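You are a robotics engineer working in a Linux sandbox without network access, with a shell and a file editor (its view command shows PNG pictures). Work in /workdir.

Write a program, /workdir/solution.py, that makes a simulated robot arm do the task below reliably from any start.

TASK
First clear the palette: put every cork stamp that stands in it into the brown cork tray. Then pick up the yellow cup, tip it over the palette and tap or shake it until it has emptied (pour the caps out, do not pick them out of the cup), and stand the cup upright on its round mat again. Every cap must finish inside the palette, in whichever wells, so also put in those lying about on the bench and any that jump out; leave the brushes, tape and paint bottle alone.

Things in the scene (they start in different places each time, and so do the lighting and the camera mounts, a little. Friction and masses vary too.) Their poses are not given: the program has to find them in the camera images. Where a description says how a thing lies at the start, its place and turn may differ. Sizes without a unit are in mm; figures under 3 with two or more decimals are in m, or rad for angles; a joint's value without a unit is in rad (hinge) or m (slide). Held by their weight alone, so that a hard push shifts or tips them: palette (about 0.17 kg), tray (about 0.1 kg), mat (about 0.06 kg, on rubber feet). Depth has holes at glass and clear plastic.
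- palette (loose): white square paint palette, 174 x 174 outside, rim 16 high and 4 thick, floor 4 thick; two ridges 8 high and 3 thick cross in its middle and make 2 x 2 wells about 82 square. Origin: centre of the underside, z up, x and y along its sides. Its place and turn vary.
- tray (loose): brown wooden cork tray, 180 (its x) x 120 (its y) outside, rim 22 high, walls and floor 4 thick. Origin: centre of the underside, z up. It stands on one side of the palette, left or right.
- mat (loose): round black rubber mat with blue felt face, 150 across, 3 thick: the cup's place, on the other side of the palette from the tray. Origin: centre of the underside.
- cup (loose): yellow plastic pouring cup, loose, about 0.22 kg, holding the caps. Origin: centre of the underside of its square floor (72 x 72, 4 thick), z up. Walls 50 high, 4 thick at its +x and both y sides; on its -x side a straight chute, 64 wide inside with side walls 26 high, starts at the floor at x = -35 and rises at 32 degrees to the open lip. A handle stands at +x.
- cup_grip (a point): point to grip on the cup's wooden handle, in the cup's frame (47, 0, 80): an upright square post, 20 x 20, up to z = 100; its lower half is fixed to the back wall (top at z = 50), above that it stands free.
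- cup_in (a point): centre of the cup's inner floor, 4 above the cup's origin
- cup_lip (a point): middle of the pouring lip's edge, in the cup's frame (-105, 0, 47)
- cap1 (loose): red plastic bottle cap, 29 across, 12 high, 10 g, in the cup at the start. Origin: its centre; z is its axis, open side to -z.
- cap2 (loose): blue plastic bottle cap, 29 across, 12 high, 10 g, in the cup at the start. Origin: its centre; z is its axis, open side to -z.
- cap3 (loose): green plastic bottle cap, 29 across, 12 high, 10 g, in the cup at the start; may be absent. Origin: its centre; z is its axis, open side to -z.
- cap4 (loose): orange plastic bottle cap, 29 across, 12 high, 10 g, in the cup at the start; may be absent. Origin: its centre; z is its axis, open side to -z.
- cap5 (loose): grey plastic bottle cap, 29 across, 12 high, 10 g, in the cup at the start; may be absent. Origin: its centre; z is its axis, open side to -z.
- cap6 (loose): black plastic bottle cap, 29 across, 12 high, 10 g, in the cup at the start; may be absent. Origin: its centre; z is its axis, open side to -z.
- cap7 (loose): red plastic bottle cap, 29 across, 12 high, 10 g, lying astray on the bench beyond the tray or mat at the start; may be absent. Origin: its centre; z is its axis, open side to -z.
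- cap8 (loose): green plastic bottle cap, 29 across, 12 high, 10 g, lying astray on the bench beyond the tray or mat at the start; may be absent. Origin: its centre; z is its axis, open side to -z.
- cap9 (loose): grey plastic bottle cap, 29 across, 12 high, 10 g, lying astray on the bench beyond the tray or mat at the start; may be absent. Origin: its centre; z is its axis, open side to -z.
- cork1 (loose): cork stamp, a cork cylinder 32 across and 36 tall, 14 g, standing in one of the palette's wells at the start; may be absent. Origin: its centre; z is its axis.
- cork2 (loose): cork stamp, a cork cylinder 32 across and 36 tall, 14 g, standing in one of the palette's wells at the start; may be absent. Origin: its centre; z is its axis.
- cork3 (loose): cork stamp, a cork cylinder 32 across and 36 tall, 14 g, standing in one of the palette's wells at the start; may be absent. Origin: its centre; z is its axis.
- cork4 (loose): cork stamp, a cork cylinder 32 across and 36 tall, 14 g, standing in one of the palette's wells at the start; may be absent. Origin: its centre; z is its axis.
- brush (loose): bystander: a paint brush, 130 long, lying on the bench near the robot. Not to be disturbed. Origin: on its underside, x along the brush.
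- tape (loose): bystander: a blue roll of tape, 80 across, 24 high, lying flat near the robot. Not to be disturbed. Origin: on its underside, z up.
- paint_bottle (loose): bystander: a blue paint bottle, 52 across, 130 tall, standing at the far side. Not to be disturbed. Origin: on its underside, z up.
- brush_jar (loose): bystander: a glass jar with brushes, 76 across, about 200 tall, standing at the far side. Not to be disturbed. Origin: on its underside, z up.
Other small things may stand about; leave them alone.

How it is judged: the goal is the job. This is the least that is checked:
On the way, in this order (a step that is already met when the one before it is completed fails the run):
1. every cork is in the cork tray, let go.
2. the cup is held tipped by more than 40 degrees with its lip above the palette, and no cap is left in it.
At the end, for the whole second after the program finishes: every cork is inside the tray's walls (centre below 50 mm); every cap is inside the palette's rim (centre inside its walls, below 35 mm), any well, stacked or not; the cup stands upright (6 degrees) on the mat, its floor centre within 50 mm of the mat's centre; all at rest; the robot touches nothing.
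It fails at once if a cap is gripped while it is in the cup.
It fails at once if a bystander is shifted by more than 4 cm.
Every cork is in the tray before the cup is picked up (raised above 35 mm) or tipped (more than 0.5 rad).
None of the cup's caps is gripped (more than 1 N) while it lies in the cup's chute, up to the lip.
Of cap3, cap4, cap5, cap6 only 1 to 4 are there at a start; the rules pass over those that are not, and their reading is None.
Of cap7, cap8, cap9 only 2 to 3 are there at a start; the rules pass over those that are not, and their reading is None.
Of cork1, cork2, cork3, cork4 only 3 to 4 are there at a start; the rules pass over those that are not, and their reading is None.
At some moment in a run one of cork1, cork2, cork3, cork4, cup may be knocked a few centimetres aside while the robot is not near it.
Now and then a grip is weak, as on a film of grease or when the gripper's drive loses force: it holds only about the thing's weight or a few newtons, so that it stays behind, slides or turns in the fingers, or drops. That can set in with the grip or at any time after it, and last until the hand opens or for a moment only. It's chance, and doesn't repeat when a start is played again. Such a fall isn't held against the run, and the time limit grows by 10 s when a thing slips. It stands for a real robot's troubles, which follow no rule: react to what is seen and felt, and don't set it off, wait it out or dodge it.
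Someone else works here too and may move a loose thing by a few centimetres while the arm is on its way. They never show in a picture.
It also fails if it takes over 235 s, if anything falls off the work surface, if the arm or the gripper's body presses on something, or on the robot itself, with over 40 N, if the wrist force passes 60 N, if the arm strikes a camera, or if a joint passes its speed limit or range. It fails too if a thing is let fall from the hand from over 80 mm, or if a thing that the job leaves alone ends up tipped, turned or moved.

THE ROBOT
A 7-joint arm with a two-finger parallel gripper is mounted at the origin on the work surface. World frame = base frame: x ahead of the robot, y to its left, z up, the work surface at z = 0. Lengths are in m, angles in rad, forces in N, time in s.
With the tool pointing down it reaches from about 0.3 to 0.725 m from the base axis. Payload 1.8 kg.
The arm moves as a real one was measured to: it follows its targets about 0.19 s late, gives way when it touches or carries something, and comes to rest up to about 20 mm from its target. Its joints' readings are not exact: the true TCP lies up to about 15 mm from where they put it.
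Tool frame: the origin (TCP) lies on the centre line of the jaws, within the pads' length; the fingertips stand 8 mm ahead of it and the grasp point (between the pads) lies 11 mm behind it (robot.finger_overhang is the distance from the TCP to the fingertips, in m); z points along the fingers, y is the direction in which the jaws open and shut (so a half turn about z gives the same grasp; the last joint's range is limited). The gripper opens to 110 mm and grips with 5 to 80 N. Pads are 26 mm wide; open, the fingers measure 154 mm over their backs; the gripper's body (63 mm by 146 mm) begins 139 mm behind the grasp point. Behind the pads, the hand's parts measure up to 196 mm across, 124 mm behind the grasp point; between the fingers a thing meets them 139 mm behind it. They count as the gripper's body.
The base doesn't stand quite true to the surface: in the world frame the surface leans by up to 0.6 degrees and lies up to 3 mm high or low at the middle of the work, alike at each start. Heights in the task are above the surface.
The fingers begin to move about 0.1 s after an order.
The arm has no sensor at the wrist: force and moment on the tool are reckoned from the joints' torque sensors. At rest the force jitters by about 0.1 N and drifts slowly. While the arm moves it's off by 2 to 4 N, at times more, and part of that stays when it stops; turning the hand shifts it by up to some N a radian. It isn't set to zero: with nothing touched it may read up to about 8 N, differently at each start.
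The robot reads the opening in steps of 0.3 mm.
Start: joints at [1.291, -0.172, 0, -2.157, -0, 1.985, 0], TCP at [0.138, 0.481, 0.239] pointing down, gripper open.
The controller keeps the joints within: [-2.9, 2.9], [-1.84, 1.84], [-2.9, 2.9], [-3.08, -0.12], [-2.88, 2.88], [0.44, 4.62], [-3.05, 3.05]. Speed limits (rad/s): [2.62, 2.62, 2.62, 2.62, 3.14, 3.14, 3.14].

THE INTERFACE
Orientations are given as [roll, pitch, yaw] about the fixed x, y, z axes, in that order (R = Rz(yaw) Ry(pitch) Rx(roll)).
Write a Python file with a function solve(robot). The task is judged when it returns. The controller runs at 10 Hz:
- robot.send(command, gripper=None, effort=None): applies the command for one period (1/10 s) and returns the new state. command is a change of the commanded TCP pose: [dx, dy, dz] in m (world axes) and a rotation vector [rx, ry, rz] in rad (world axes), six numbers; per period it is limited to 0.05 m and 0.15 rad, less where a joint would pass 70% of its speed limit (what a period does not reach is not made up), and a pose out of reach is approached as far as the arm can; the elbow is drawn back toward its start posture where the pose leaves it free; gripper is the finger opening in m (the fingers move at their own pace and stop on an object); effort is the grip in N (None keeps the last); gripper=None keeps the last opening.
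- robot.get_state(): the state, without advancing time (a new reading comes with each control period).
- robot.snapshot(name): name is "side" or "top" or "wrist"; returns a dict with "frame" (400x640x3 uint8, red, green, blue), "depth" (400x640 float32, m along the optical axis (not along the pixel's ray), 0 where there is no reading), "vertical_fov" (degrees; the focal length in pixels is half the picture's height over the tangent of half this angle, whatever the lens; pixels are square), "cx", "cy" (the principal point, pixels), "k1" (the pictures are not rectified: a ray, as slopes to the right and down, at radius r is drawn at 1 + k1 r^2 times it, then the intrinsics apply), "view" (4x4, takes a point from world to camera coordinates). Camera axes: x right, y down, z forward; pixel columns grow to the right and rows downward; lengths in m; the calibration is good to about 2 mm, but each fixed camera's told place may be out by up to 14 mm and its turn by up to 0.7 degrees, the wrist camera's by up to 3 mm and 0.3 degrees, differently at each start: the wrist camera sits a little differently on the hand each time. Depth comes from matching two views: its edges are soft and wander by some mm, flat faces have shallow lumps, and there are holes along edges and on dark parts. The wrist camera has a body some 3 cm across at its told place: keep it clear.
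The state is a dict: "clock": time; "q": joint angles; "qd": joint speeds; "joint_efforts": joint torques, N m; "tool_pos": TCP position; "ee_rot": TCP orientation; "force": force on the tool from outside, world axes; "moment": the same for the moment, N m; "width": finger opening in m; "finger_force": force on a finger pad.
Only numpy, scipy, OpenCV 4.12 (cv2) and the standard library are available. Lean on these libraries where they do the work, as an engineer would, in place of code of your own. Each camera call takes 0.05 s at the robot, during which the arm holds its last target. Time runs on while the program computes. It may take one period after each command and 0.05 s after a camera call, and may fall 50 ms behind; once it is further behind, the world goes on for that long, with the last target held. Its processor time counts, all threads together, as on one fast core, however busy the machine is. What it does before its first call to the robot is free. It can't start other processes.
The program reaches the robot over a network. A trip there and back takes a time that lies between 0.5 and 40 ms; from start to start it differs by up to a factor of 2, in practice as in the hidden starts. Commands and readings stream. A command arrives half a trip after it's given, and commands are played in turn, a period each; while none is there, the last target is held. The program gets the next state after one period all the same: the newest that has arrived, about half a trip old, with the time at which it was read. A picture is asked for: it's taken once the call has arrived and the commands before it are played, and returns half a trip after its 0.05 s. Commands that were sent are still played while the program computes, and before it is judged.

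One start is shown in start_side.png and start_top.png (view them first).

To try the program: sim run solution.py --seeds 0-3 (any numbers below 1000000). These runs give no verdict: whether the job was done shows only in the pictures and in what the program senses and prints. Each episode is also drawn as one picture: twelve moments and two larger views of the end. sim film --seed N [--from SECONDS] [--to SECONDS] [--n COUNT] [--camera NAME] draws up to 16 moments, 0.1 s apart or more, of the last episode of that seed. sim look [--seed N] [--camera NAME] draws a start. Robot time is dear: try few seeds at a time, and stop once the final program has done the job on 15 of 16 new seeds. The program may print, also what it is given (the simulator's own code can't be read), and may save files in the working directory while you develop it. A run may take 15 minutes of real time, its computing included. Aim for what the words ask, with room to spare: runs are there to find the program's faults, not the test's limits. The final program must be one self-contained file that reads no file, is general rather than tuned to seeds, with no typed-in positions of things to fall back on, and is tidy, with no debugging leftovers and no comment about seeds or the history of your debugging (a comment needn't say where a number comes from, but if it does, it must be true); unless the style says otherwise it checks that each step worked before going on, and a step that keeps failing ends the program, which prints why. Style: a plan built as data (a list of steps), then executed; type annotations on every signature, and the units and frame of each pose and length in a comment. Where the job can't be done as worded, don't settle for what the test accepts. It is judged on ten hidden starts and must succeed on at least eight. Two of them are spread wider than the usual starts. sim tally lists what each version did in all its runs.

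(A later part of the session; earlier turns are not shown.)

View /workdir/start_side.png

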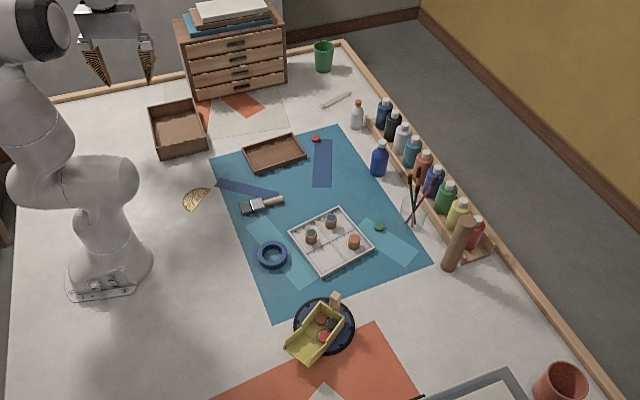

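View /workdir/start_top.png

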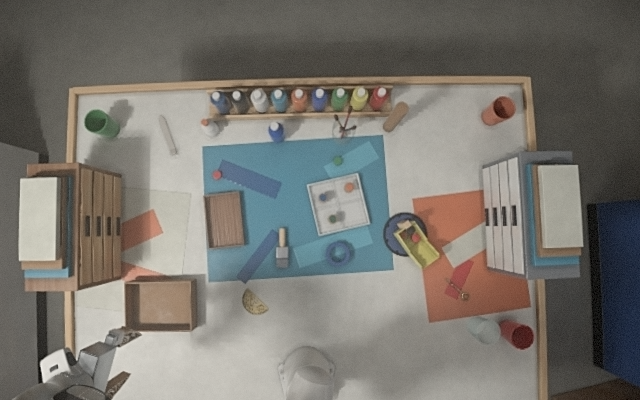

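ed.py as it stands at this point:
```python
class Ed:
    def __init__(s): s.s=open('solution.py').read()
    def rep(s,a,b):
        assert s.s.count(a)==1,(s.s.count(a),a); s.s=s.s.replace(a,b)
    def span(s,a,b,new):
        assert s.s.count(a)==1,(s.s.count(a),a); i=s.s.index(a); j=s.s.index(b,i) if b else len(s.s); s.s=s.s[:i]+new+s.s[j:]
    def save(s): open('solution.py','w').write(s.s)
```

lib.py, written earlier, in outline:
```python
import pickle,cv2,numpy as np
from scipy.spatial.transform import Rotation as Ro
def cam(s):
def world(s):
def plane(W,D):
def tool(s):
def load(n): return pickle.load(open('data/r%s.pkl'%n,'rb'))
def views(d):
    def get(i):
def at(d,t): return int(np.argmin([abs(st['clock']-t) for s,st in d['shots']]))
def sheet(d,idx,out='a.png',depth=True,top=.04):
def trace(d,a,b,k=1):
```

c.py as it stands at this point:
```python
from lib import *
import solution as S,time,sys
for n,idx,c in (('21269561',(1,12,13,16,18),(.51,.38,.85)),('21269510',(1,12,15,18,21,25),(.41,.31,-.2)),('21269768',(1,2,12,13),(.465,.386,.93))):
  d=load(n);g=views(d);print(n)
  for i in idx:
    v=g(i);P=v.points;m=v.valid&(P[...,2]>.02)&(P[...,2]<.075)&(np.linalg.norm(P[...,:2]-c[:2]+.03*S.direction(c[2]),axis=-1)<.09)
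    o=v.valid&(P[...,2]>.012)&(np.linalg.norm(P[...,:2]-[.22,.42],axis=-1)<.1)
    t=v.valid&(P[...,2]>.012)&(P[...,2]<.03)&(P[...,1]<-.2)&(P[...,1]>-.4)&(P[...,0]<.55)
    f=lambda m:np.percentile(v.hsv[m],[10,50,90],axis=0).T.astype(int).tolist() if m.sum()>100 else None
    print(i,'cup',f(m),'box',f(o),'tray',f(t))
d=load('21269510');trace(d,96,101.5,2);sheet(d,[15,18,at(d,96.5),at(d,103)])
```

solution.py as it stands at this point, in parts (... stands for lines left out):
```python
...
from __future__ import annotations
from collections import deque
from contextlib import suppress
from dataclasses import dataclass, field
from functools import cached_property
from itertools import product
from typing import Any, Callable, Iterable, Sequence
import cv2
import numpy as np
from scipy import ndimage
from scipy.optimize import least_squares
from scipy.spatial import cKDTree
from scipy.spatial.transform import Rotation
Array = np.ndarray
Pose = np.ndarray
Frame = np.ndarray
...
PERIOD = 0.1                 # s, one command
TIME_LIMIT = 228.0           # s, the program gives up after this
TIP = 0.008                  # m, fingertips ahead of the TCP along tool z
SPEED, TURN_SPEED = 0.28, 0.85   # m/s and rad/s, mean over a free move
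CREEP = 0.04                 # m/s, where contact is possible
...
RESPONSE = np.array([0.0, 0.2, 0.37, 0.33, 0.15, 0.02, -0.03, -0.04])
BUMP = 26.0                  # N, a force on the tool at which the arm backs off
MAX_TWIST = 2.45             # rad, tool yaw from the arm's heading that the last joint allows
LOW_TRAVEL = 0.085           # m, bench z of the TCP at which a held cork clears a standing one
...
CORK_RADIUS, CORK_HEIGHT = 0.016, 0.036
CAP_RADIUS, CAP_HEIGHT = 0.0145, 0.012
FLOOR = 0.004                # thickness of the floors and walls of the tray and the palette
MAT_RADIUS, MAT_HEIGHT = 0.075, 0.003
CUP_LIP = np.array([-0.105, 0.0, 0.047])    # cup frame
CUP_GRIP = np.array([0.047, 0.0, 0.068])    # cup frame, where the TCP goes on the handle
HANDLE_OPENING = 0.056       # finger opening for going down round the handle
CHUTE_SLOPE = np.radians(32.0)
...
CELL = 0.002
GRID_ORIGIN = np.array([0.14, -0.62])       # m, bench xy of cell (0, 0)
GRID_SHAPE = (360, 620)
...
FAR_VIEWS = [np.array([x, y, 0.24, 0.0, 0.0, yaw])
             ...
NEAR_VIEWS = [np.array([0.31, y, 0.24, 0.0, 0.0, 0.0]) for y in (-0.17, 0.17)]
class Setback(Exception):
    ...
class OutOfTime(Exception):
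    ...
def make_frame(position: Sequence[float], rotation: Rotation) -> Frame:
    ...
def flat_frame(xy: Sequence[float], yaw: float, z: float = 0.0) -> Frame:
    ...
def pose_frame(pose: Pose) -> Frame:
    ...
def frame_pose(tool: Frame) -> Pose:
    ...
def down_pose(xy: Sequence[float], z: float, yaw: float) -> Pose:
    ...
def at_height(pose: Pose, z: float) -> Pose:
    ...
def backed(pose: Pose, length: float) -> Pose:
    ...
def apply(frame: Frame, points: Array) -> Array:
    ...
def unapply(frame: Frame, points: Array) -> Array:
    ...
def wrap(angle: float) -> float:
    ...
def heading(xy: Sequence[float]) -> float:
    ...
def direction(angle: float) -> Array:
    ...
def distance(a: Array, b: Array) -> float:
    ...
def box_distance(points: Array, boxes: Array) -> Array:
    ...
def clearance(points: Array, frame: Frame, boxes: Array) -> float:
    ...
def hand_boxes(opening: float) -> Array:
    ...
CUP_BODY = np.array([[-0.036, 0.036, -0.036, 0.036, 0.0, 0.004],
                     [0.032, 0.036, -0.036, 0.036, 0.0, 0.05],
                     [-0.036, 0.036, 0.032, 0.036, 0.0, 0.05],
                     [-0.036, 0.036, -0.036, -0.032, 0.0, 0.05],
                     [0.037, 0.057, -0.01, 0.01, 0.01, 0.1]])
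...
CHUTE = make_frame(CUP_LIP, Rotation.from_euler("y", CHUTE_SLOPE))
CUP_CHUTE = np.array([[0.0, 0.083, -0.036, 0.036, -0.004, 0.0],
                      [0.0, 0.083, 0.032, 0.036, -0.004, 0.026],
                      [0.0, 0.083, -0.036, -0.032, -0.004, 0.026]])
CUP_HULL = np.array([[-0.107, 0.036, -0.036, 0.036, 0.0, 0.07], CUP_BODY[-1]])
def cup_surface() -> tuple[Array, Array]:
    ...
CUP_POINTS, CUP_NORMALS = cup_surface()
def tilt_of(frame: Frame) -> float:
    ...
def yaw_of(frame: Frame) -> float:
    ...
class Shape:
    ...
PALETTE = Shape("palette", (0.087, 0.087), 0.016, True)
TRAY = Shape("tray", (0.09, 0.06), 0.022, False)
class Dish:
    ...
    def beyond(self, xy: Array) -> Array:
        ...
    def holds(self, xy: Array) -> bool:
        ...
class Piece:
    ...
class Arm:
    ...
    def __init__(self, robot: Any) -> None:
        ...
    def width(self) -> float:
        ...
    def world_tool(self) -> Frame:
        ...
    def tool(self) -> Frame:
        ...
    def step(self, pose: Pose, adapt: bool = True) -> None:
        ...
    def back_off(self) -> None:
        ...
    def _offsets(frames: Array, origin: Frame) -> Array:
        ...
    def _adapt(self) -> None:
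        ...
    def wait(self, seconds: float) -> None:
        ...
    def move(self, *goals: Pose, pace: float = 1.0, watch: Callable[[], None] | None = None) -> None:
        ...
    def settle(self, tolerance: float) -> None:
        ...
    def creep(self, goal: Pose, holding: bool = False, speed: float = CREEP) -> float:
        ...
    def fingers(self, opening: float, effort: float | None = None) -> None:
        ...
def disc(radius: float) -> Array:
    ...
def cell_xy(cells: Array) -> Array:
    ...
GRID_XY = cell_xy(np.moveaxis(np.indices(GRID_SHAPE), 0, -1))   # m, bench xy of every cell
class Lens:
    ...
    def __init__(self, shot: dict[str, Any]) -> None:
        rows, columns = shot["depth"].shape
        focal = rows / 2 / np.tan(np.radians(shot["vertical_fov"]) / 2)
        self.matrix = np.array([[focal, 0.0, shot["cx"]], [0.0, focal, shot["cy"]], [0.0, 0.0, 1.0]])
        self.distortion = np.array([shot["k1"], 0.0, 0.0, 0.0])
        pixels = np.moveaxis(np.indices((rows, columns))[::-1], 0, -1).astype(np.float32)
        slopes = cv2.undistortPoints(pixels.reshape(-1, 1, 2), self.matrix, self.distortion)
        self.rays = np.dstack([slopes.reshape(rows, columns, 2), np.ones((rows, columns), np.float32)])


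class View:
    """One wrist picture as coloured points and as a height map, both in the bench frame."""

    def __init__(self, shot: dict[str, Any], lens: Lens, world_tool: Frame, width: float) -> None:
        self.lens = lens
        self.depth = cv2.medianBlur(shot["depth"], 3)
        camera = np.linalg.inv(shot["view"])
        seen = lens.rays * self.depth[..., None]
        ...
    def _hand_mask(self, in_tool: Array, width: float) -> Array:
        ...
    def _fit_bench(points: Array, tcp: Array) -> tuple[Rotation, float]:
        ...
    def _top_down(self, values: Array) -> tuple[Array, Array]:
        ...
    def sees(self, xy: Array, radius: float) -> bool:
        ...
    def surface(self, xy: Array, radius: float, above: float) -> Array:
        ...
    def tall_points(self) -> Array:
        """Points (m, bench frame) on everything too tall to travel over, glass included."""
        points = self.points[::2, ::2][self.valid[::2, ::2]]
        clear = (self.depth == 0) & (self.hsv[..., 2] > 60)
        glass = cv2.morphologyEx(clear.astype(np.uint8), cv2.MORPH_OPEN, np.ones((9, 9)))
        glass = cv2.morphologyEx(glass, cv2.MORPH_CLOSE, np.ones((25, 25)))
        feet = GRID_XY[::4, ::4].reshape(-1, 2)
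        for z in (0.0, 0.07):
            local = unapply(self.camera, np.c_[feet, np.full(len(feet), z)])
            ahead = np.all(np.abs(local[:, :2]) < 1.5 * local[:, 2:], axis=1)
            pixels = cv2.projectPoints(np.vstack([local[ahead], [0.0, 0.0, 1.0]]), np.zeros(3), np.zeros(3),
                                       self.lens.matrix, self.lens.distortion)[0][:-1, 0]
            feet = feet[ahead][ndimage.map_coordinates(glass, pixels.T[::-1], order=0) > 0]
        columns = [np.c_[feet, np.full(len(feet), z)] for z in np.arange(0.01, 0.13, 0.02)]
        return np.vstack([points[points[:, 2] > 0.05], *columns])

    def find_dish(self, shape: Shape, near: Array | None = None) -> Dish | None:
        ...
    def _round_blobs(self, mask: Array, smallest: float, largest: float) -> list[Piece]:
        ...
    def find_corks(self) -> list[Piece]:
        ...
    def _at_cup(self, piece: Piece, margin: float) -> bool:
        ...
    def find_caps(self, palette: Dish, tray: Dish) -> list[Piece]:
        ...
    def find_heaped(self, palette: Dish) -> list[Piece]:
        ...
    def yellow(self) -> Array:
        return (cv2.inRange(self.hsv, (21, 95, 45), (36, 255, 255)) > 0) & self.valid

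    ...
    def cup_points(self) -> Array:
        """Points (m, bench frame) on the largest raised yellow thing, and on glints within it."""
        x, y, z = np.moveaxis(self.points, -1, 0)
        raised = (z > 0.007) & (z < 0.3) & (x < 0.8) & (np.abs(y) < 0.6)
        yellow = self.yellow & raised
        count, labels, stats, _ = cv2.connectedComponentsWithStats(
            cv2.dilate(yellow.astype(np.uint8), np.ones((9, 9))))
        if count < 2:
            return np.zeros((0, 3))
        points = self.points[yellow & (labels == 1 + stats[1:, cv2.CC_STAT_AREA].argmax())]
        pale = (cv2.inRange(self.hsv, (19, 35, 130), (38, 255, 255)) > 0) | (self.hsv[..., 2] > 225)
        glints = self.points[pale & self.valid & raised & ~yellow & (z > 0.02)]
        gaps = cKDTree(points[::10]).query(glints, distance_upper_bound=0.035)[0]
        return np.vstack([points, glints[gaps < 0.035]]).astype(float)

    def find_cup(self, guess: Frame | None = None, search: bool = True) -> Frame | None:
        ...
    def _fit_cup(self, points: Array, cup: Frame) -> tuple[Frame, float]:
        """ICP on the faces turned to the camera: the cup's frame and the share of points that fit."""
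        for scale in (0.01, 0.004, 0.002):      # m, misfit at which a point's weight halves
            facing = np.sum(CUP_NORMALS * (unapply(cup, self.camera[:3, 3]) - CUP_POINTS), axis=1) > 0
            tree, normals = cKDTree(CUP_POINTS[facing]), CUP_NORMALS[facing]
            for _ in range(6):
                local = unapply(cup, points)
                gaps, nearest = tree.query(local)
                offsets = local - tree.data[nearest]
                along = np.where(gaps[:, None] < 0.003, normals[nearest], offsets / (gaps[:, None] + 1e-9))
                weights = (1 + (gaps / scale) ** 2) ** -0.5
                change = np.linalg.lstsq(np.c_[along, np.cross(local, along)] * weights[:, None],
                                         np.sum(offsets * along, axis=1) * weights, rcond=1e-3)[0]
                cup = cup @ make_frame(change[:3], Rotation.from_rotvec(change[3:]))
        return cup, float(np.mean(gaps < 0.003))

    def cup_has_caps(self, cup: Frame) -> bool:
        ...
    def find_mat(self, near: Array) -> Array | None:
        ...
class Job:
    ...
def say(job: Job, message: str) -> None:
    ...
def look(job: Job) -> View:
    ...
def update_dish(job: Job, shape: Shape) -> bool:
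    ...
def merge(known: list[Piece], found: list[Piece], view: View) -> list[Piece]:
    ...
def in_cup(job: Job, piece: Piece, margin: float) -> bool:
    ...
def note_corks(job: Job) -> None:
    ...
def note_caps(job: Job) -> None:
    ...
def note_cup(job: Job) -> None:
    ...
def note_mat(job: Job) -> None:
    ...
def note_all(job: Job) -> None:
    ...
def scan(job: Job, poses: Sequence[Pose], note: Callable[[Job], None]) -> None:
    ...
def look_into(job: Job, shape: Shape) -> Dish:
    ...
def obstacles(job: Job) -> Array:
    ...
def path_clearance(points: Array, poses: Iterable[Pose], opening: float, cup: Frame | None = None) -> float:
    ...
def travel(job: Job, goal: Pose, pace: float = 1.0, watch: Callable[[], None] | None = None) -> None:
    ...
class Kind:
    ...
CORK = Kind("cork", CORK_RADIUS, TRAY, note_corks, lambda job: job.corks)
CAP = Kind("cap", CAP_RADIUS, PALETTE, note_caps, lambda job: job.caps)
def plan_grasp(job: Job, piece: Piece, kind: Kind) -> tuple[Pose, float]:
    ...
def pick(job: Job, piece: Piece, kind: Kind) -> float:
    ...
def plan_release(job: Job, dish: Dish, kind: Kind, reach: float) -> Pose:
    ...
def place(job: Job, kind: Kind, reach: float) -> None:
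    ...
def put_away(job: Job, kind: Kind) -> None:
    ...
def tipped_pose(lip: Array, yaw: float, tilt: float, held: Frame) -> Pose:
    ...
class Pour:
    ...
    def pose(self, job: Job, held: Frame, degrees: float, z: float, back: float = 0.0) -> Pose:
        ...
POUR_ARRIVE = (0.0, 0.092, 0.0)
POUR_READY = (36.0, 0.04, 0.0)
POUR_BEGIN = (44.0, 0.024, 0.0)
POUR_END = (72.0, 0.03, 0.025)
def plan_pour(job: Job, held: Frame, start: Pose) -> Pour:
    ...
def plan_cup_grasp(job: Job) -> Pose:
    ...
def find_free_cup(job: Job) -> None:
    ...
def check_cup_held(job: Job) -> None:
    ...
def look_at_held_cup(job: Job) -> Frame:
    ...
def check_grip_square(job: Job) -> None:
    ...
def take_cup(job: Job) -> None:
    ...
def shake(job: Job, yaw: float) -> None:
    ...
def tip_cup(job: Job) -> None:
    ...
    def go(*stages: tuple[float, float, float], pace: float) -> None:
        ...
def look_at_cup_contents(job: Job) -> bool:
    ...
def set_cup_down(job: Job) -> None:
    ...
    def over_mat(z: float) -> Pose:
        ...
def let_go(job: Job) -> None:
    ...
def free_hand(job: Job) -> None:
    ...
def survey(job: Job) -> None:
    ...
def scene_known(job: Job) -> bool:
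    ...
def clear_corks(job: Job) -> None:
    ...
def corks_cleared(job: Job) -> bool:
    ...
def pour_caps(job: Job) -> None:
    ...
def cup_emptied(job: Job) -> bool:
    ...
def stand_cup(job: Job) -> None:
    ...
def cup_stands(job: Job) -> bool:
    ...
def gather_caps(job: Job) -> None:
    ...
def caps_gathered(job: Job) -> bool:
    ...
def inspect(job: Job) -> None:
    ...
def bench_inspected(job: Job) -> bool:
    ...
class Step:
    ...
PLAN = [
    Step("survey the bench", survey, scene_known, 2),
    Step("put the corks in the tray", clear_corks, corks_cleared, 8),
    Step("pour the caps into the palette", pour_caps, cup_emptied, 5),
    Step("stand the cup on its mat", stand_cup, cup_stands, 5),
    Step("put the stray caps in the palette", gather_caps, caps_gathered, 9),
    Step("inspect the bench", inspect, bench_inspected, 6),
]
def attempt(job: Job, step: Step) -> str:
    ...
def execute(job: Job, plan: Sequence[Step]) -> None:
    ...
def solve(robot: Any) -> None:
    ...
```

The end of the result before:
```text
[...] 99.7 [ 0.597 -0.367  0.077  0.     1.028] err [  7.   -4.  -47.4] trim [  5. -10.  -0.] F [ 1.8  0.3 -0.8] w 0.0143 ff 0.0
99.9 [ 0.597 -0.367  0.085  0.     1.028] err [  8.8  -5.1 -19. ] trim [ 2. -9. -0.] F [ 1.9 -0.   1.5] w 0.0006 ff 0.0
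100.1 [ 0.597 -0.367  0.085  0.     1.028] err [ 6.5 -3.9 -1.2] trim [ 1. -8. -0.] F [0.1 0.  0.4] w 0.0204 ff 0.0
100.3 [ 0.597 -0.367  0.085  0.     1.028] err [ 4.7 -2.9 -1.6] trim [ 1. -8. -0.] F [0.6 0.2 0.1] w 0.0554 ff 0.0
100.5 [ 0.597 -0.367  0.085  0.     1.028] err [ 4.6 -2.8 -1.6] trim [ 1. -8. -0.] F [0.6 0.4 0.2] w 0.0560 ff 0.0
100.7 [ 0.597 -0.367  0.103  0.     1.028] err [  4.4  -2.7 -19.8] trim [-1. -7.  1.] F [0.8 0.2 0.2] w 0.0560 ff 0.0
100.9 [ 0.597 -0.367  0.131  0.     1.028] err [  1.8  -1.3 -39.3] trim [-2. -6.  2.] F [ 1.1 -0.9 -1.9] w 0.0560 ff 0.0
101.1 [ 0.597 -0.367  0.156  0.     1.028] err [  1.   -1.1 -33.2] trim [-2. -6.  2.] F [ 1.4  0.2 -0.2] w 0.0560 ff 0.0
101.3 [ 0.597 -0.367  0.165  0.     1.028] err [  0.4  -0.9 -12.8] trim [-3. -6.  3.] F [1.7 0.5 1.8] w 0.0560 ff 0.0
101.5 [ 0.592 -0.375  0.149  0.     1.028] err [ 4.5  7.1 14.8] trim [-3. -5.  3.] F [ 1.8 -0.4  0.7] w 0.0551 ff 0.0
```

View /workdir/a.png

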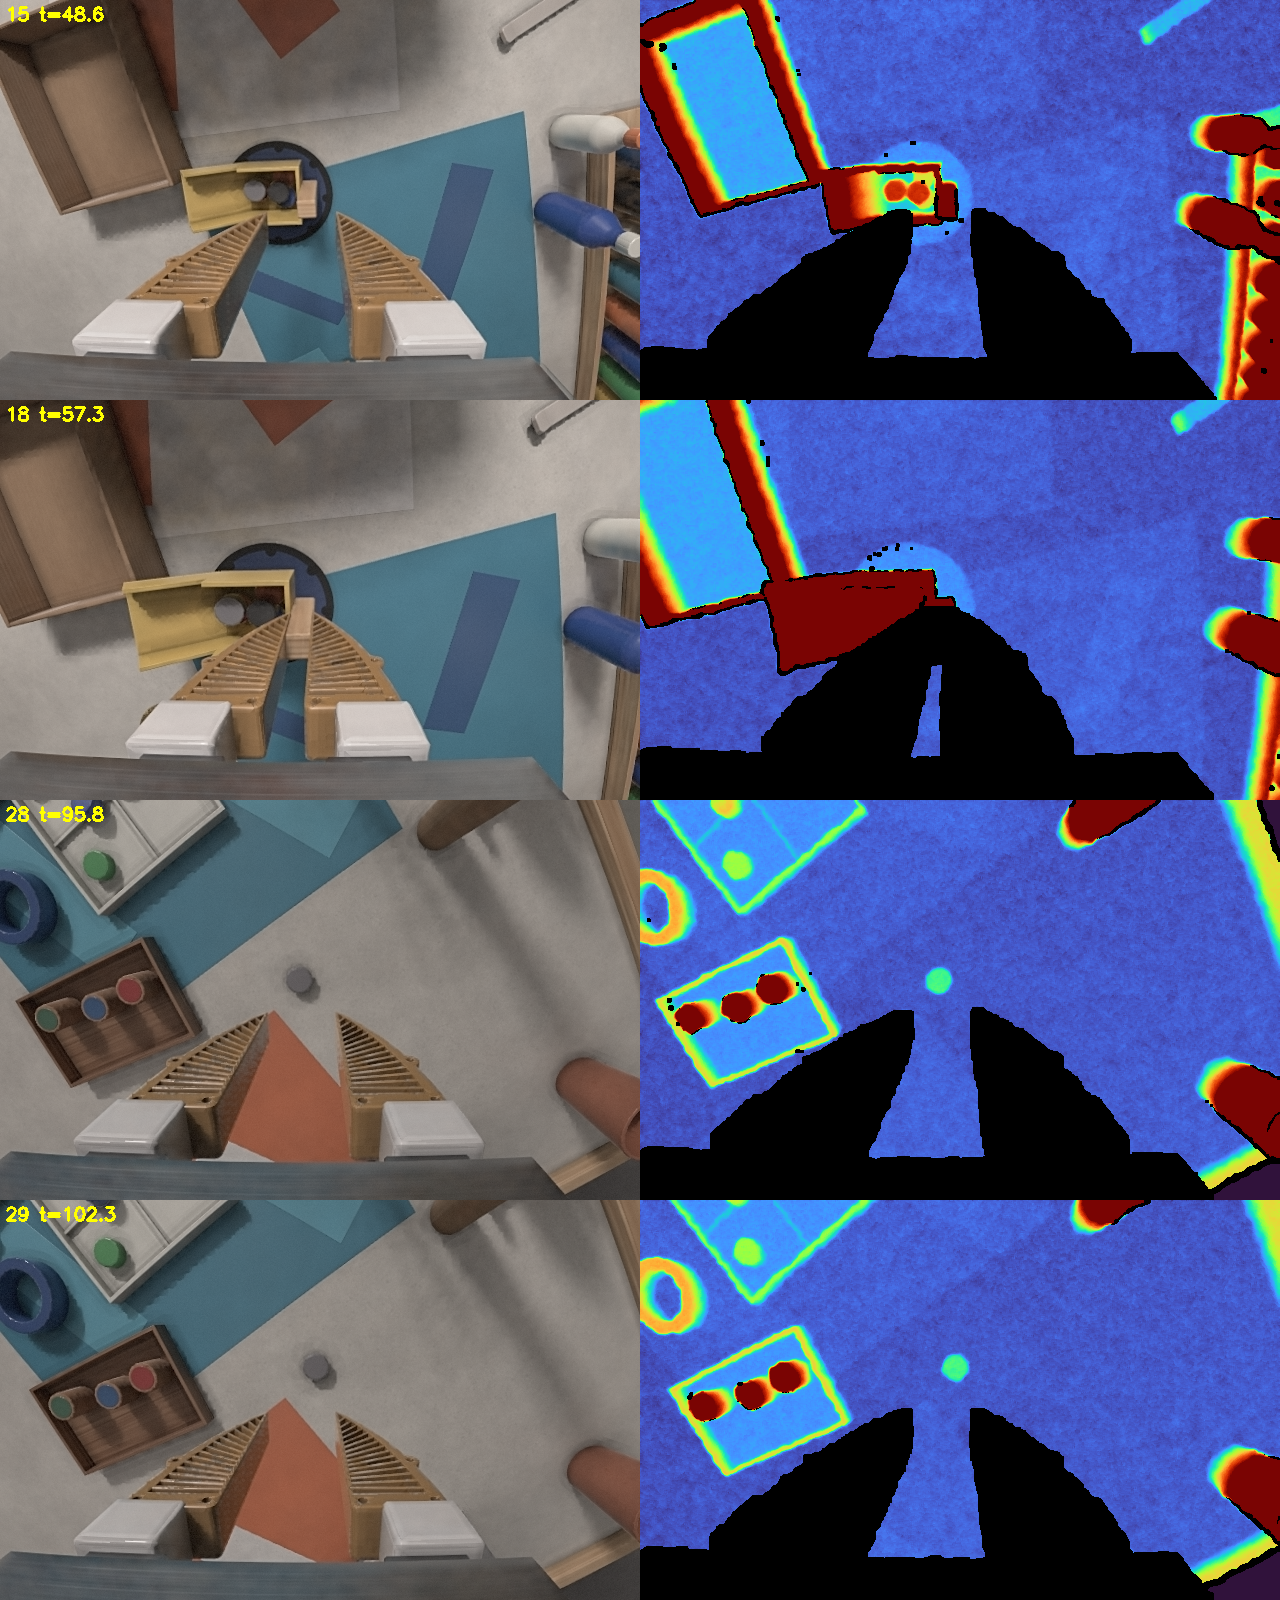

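```bash
cd /workdir; python3 - <<'E'
from ed import Ed
e=Ed()
e.rep('''np.ones((rows, columns), np.float32)])
''','''np.ones((rows, columns), np.float32)])

    def sample(self, picture: Array, points: Array) -> Array:
        """A picture's values where points (m, camera frame) are drawn; 0 outside it."""
        values = np.zeros(len(points), picture.dtype)
        ahead = np.all(np.abs(points[:, :2]) < 1.5 * points[:, 2:], axis=1)
        if ahead.any():
            pixels = cv2.projectPoints(points[ahead], np.zeros(3), np.zeros(3), self.matrix, self.distortion)[0]
            values[ahead] = ndimage.map_coordinates(picture, pixels[:, 0].T[::-1], order=0)
        return values
''')
e.span("            local = unapply(self.camera, np.c_[feet","        columns = [np.c_","""            feet = feet[self.lens.sample(glass, unapply(self.camera, np.c_[feet, np.full(len(feet), z)])) > 0]
""")
e.rep("(21, 95, 45), (36, 255, 255)","(17, 75, 45), (36, 255, 255)")
e.rep("(19, 35, 130)","(17, 35, 130)")
e.rep("the cup's frame and the share of points that fit.\"\"\"","""the cup's frame and a score for the fit.

        The score is the share of the points that lie on the cup, less the share of the cup
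        that the camera would have had to see through.
        \"\"\"""")
e.rep("        return cup, float(np.mean(gaps < 0.003))","""        model = unapply(self.camera, apply(cup, CUP_POINTS[::8]))
        through = self.lens.sample(self.depth, model) > model[:, 2] + 0.025
        sunk = max(-apply(cup, CUP_POINTS)[:, 2].min() - 0.005, 0.0)
        return cup, float(np.mean(gaps < 0.003) - np.mean(through) - 20 * sunk)""")
e.save()
E
cat > c.py <<'E'
from lib import *
import solution as S,time,sys
for n in sys.argv[1:]:
  d=load(n);g=views(d);print(n)
  for i,(s,st) in enumerate(d['shots']):
    v=g(i);P=v.cup_points
    if len(P)<700: continue
    sc=[];o=v._fit_cup
    def f(p,c): r=o(p,c);sc.append(round(r[1],2));return r
    v._fit_cup=f;t=time.time();c=v.find_cup()
    print(i,'%.1f %.2f'%(st['clock'],time.time()-t),len(P),None if c is None else (c[:3,3].round(3),'yaw %.2f tilt %.3f'%(S.yaw_of(c),S.tilt_of(c)),bool(v.cup_has_caps(c))),sorted(sc)[::-1][:4])
E
python3 c.py 21269561 21269510 21269768 | cut -c1-150 | head -90
python3 -c "
import cv2,numpy as np
for i in list(range(1,5))+list(range(6,18)):
    h=cv2.cvtColor(cv2.imread('pics/look_%d.png'%i),cv2.COLOR_BGR2HSV)[170:290,150:460]
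    m=(h[...,1]>80)&(h[...,0]>13)&(h[...,0]<40);print(i,np.bincount(h[m][:,0],minlength=32)[14:32])"
```

```text
21269561
0 0.1 0.16 5328 (array([0.531, 0.393, 0.002]), 'yaw 0.88 tilt 0.013', True) [0.9, 0.89, 0.89, 0.89]
1 2.1 0.15 4360 (array([0.522, 0.383, 0.003]), 'yaw 0.87 tilt 0.015', True) [0.88, 0.88, 0.88, 0.88]
2 3.9 0.15 4525 (array([0.514, 0.379, 0.003]), 'yaw 0.88 tilt 0.007', True) [0.9, 0.87, 0.87, 0.87]
4 8.0 0.15 1992 None [0.76, 0.76, 0.7, 0.69]
6 19.9 0.03 6963 (array([0.513, 0.384, 0.004]), 'yaw 0.89 tilt 0.015', True) [0.95, 0.94, 0.65]
8 31.0 0.03 5152 (array([0.512, 0.386, 0.004]), 'yaw 0.89 tilt 0.013', True) [0.95, 0.95, 0.79]
11 44.8 0.03 5609 (array([0.511, 0.387, 0.002]), 'yaw 0.88 tilt 0.027', True) [0.95, 0.94, 0.59]
12 47.0 0.16 4983 (array([0.525, 0.386, 0.003]), 'yaw 0.88 tilt 0.006', True) [0.89, 0.88, 0.88, 0.86]
13 51.0 0.03 8958 (array([0.526, 0.39 , 0.042]), 'yaw 0.88 tilt 0.019', True) [0.94, 0.93, 0.69]
14 53.1 0.03 8557 (array([0.533, 0.108, 0.047]), 'yaw 1.15 tilt 0.011', True) [0.94, 0.93, 0.66]
15 55.1 0.03 8038 (array([0.547, 0.106, 0.063]), 'yaw 1.17 tilt 0.627', True) [0.92, 0.91, 0.67]
16 61.7 0.17 10601 (array([0.544, 0.1  , 0.138]), 'yaw 1.26 tilt 1.343', False) [0.95, 0.94, 0.94, 0.8]
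17 66.0 0.03 10760 (array([0.525, 0.375, 0.043]), 'yaw 0.86 tilt 0.018', False) [0.96, 0.95, 0.66]
18 69.9 0.03 5989 (array([0.517, 0.382, 0.003]), 'yaw 0.86 tilt 0.011', False) [0.93, 0.92, 0.67]
20 79.4 0.15 1601 None [0.79, 0.67, 0.58, 0.35]
22 90.2 0.18 981 (array([0.409, 0.377, 0.027]), 'yaw -0.76 tilt 0.569', False) [0.95, 0.94, 0.88, 0.88]
23 95.5 0.03 4723 (array([0.473, 0.429, 0.003]), 'yaw 0.80 tilt 0.012', False) [0.93, 0.93, 0.55]
24 97.5 0.03 4401 (array([0.466, 0.426, 0.003]), 'yaw 0.80 tilt 0.005', False) [0.93, 0.92, 0.51]
27 103.3 0.03 5272 (array([0.47 , 0.431, 0.003]), 'yaw 0.81 tilt 0.007', False) [0.93, 0.92, 0.41]
28 105.6 0.17 2509 (array([0.475, 0.43 , 0.004]), 'yaw 0.80 tilt 0.006', False) [0.87, 0.86, 0.86, 0.86]
21269510
0 0.1 0.17 3146 (array([0.443, 0.263, 0.003]), 'yaw -0.17 tilt 0.007', True) [0.91, 0.89, 0.88, 0.88]
1 2.1 0.03 3138 (array([0.433, 0.252, 0.004]), 'yaw -0.17 tilt 0.019', True) [0.93, 0.9, 0.67]
3 5.5 0.17 2886 (array([0.417, 0.249, 0.004]), 'yaw -0.19 tilt 0.017', False) [0.91, 0.91, 0.89, 0.89]
11 40.5 0.18 2722 (array([0.399, 0.311, 0.002]), 'yaw -0.19 tilt 0.036', True) [0.97, 0.97, 0.86, 0.84]
12 42.9 0.03 5710 (array([0.413, 0.311, 0.003]), 'yaw -0.18 tilt 0.001', True) [0.92, 0.92, 0.64]
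13 44.5 0.15 708 (array([0.412, 0.313, 0.005]), 'yaw -0.20 tilt 0.061', True) [0.88, 0.87, 0.87, 0.87]
14 46.2 0.03 4713 (array([0.412, 0.314, 0.003]), 'yaw -0.20 tilt 0.007', True) [0.92, 0.91, 0.54]
15 48.6 0.18 4835 (array([0.415, 0.312, 0.004]), 'yaw -0.18 tilt 0.009', True) [0.89, 0.89, 0.88, 0.88]
17 51.9 0.03 4788 (array([0.413, 0.315, 0.003]), 'yaw -0.20 tilt 0.004', True) [0.93, 0.92, 0.52]
18 57.3 0.03 8770 (array([0.415, 0.315, 0.042]), 'yaw -0.18 tilt 0.010', True) [0.93, 0.92, 0.6]
19 60.6 0.03 8560 (array([ 0.575, -0.198,  0.046]), 'yaw -1.27 tilt 0.053', True) [0.93, 0.92, 0.61]
20 62.7 0.17 8145 (array([ 0.569, -0.203,  0.057]), 'yaw -1.29 tilt 0.603', True) [0.9, 0.9, 0.9, 0.9]
21 69.2 0.18 10729 None [0.68, 0.63, 0.59, 0.31]
22 74.6 0.03 10601 (array([0.414, 0.295, 0.052]), 'yaw 0.19 tilt 0.049', False) [0.97, 0.96, 0.65]
23 78.7 0.03 6301 (array([0.414, 0.297, 0.004]), 'yaw 0.19 tilt 0.012', False) [0.93, 0.92, 0.67]
24 80.8 0.03 2469 (array([0.41 , 0.297, 0.004]), 'yaw 0.16 tilt 0.023', False) [0.91, 0.9, 0.63]
25 82.3 0.03 5006 (array([0.412, 0.298, 0.003]), 'yaw 0.19 tilt 0.020', False) [0.93, 0.93, 0.5]
27 90.7 0.16 2619 (array([0.396, 0.295, 0.002]), 'yaw 0.20 tilt 0.007', False) [0.98, 0.97, 0.68, 0.55]
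31 113.1 0.16 4969 (array([0.411, 0.298, 0.003]), 'yaw 0.19 tilt 0.013', False) [0.91, 0.9, 0.9, 0.9]
32 115.5 0.03 3917 (array([0.399, 0.296, 0.002]), 'yaw 0.18 tilt 0.032', False) [0.93, 0.91, 0.7]
33 117.2 0.17 3354 (array([0.396, 0.293, 0.   ]), 'yaw 0.19 tilt 0.027', False) [0.89, 0.88, 0.87, 0.87]
34 119.1 0.18 2240 (array([0.403, 0.291, 0.004]), 'yaw 0.18 tilt 0.020', False) [0.92, 0.9, 0.83, 0.71]
35 120.9 0.03 1893 (array([0.411, 0.296, 0.004]), 'yaw 0.17 tilt 0.028', False) [0.92, 0.9, 0.42]
21269768
0 0.1 0.03 5092 (array([0.47 , 0.402, 0.003]), 'yaw 0.94 tilt 0.014', True) [0.94, 0.93, 0.52]
1 2.1 0.17 4174 (array([0.463, 0.387, 0.003]), 'yaw 0.94 tilt 0.002', True) [0.88, 0.86, 0.86, 0.86]
2 3.9 0.17 2820 None [0.47, 0.19, 0.13, 0.12]
3 5.5 0.18 981 None [0.65, 0.65, 0.65, 0.65]
4 8.0 0.03 3377 (array([ 0.451,  0.384, -0.001]), 'yaw 0.94 tilt 0.031', True) [0.93, 0.92, 0.83]
6 18.4 0.18 2762 (array([0.443, 0.368, 0.006]), 'yaw 0.95 tilt 0.044', True) [0.9, 0.88, 0.83, 0.44]
8 28.6 0.17 4590 None [0.34, 0.32, 0.22, 0.21]
11 40.3 0.03 5864 (array([0.452, 0.384, 0.006]), 'yaw 0.95 tilt 0.013', True) [0.94, 0.94, 0.72]
12 43.8 0.18 4426 (array([0.47 , 0.388, 0.004]), 'yaw 0.94 tilt 0.004', True) [0.9, 0.89, 0.89, 0.89]
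13 47.8 0.16 4934 (array([0.466, 0.387, 0.004]), 'yaw 0.93 tilt 0.018', True) [0.88, 0.88, 0.88, 0.88]
14 51.7 0.03 4400 (array([0.47 , 0.389, 0.004]), 'yaw 0.94 tilt 0.008', True) [0.9, 0.9, 0.69]
15 56.6 0.16 4810 (array([0.467, 0.389, 0.004]), 'yaw 0.94 tilt 0.009', True) [0.91, 0.9, 0.9, 0.9]
16 60.5 0.04 4505 (array([0.469, 0.389, 0.004]), 'yaw 0.94 tilt 0.011', True) [0.9, 0.9, 0.7]
17 64.5 0.03 4758 (array([0.466, 0.388, 0.004]), 'yaw 0.94 tilt 0.009', True) [0.9, 0.9, 0.66]
18 69.4 0.17 4364 (array([0.469, 0.388, 0.004]), 'yaw 0.94 tilt 0.008', True) [0.9, 0.9, 0.89, 0.89]
19 73.3 0.17 4880 (array([0.467, 0.389, 0.004]), 'yaw 0.94 tilt 0.015', True) [0.89, 0.89, 0.87, 0.87]
20 77.3 0.18 4483 (array([0.47 , 0.389, 0.003]), 'yaw 0.94 tilt 0.012', True) [0.89, 0.89, 0.89, 0.89]
21 82.1 0.03 4818 (array([0.468, 0.389, 0.004]), 'yaw 0.94 tilt 0.017', True) [0.9, 0.89, 0.64]
22 86.1 0.17 4522 (array([0.47 , 0.389, 0.003]), 'yaw 0.94 tilt 0.006', True) [0.91, 0.91, 0.9, 0.9]
23 90.0 0.03 4932 (array([0.468, 0.389, 0.004]), 'yaw 0.94 tilt 0.020', True) [0.9, 0.89, 0.63]
24 94.9 0.18 4451 (array([0.469, 0.389, 0.004]), 'yaw 0.94 tilt 0.010', True) [0.89, 0.89, 0.89, 0.88]
25 98.8 0.16 4918 (array([0.467, 0.388, 0.004]), 'yaw 0.94 tilt 0.022', True) [0.9, 0.9, 0.9, 0.89]
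26 102.8 0.18 4453 (array([0.47 , 0.39 , 0.003]), 'yaw 0.94 tilt 0.010', True) [0.91, 0.9, 0.9, 0.9]
1 [ 65  12  14  13  14  22  18   6  22  21  45 197 243   6   3   5   3   0]
2 [374  68  18  18  20  31  60 160 341  60  21  17  14  11   9   6   7   3]
3 [261 625  69  25  32  59 304 317  55  14  10   3   1   2   1   0   0   0]
4 [387 112   8  12  16  17  67 166 321  71  20  18   7  12   7   6   7   3]
6 [132 304  51  23  28  43  53 331 291  24   6   4   7   3   5   1   3   5]
7 [ 24  95 273  15  16  24  29  86 236 198  26  10   9   6   1   2   1   1]
8 [ 11  13 353  71  24  20  22  40  36 118 295  64  19  15   7   4   3   4]
9 [431  44  10   1   7   7   6  12  13  18 267 288  39   7   8   6   3   5]
10 [193  38  33  30  45  36 365 125  24  12   6   4   3   5   2   2   3   4]
11 [394  15   0   0   0   0  20   3   1   3   4   3  12 232 127  57  12  12]
12 [358  53  11   1   0   0   1   1   3   2   4   7  53 491  40  17  18   8]
13 [114  35  22   8  13   9  21  18  19  14   7 152 116  43  19  19  11   9]
14 [142   0   0   1   1   3   6  49 129 312  38  13  11   1   2   1   1   0]
15 [593  49  11  25  28  53  77 439 150  17   8   7   4   2   2   3   3   4]
16 [259  34  26  17  18  26  27  25  19  24  47 197 204   7   3   1   0   5]
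17 [ 65 165  28  21  16  25  36  31  24  29  70 309  92  36  33  26   9   5]
```

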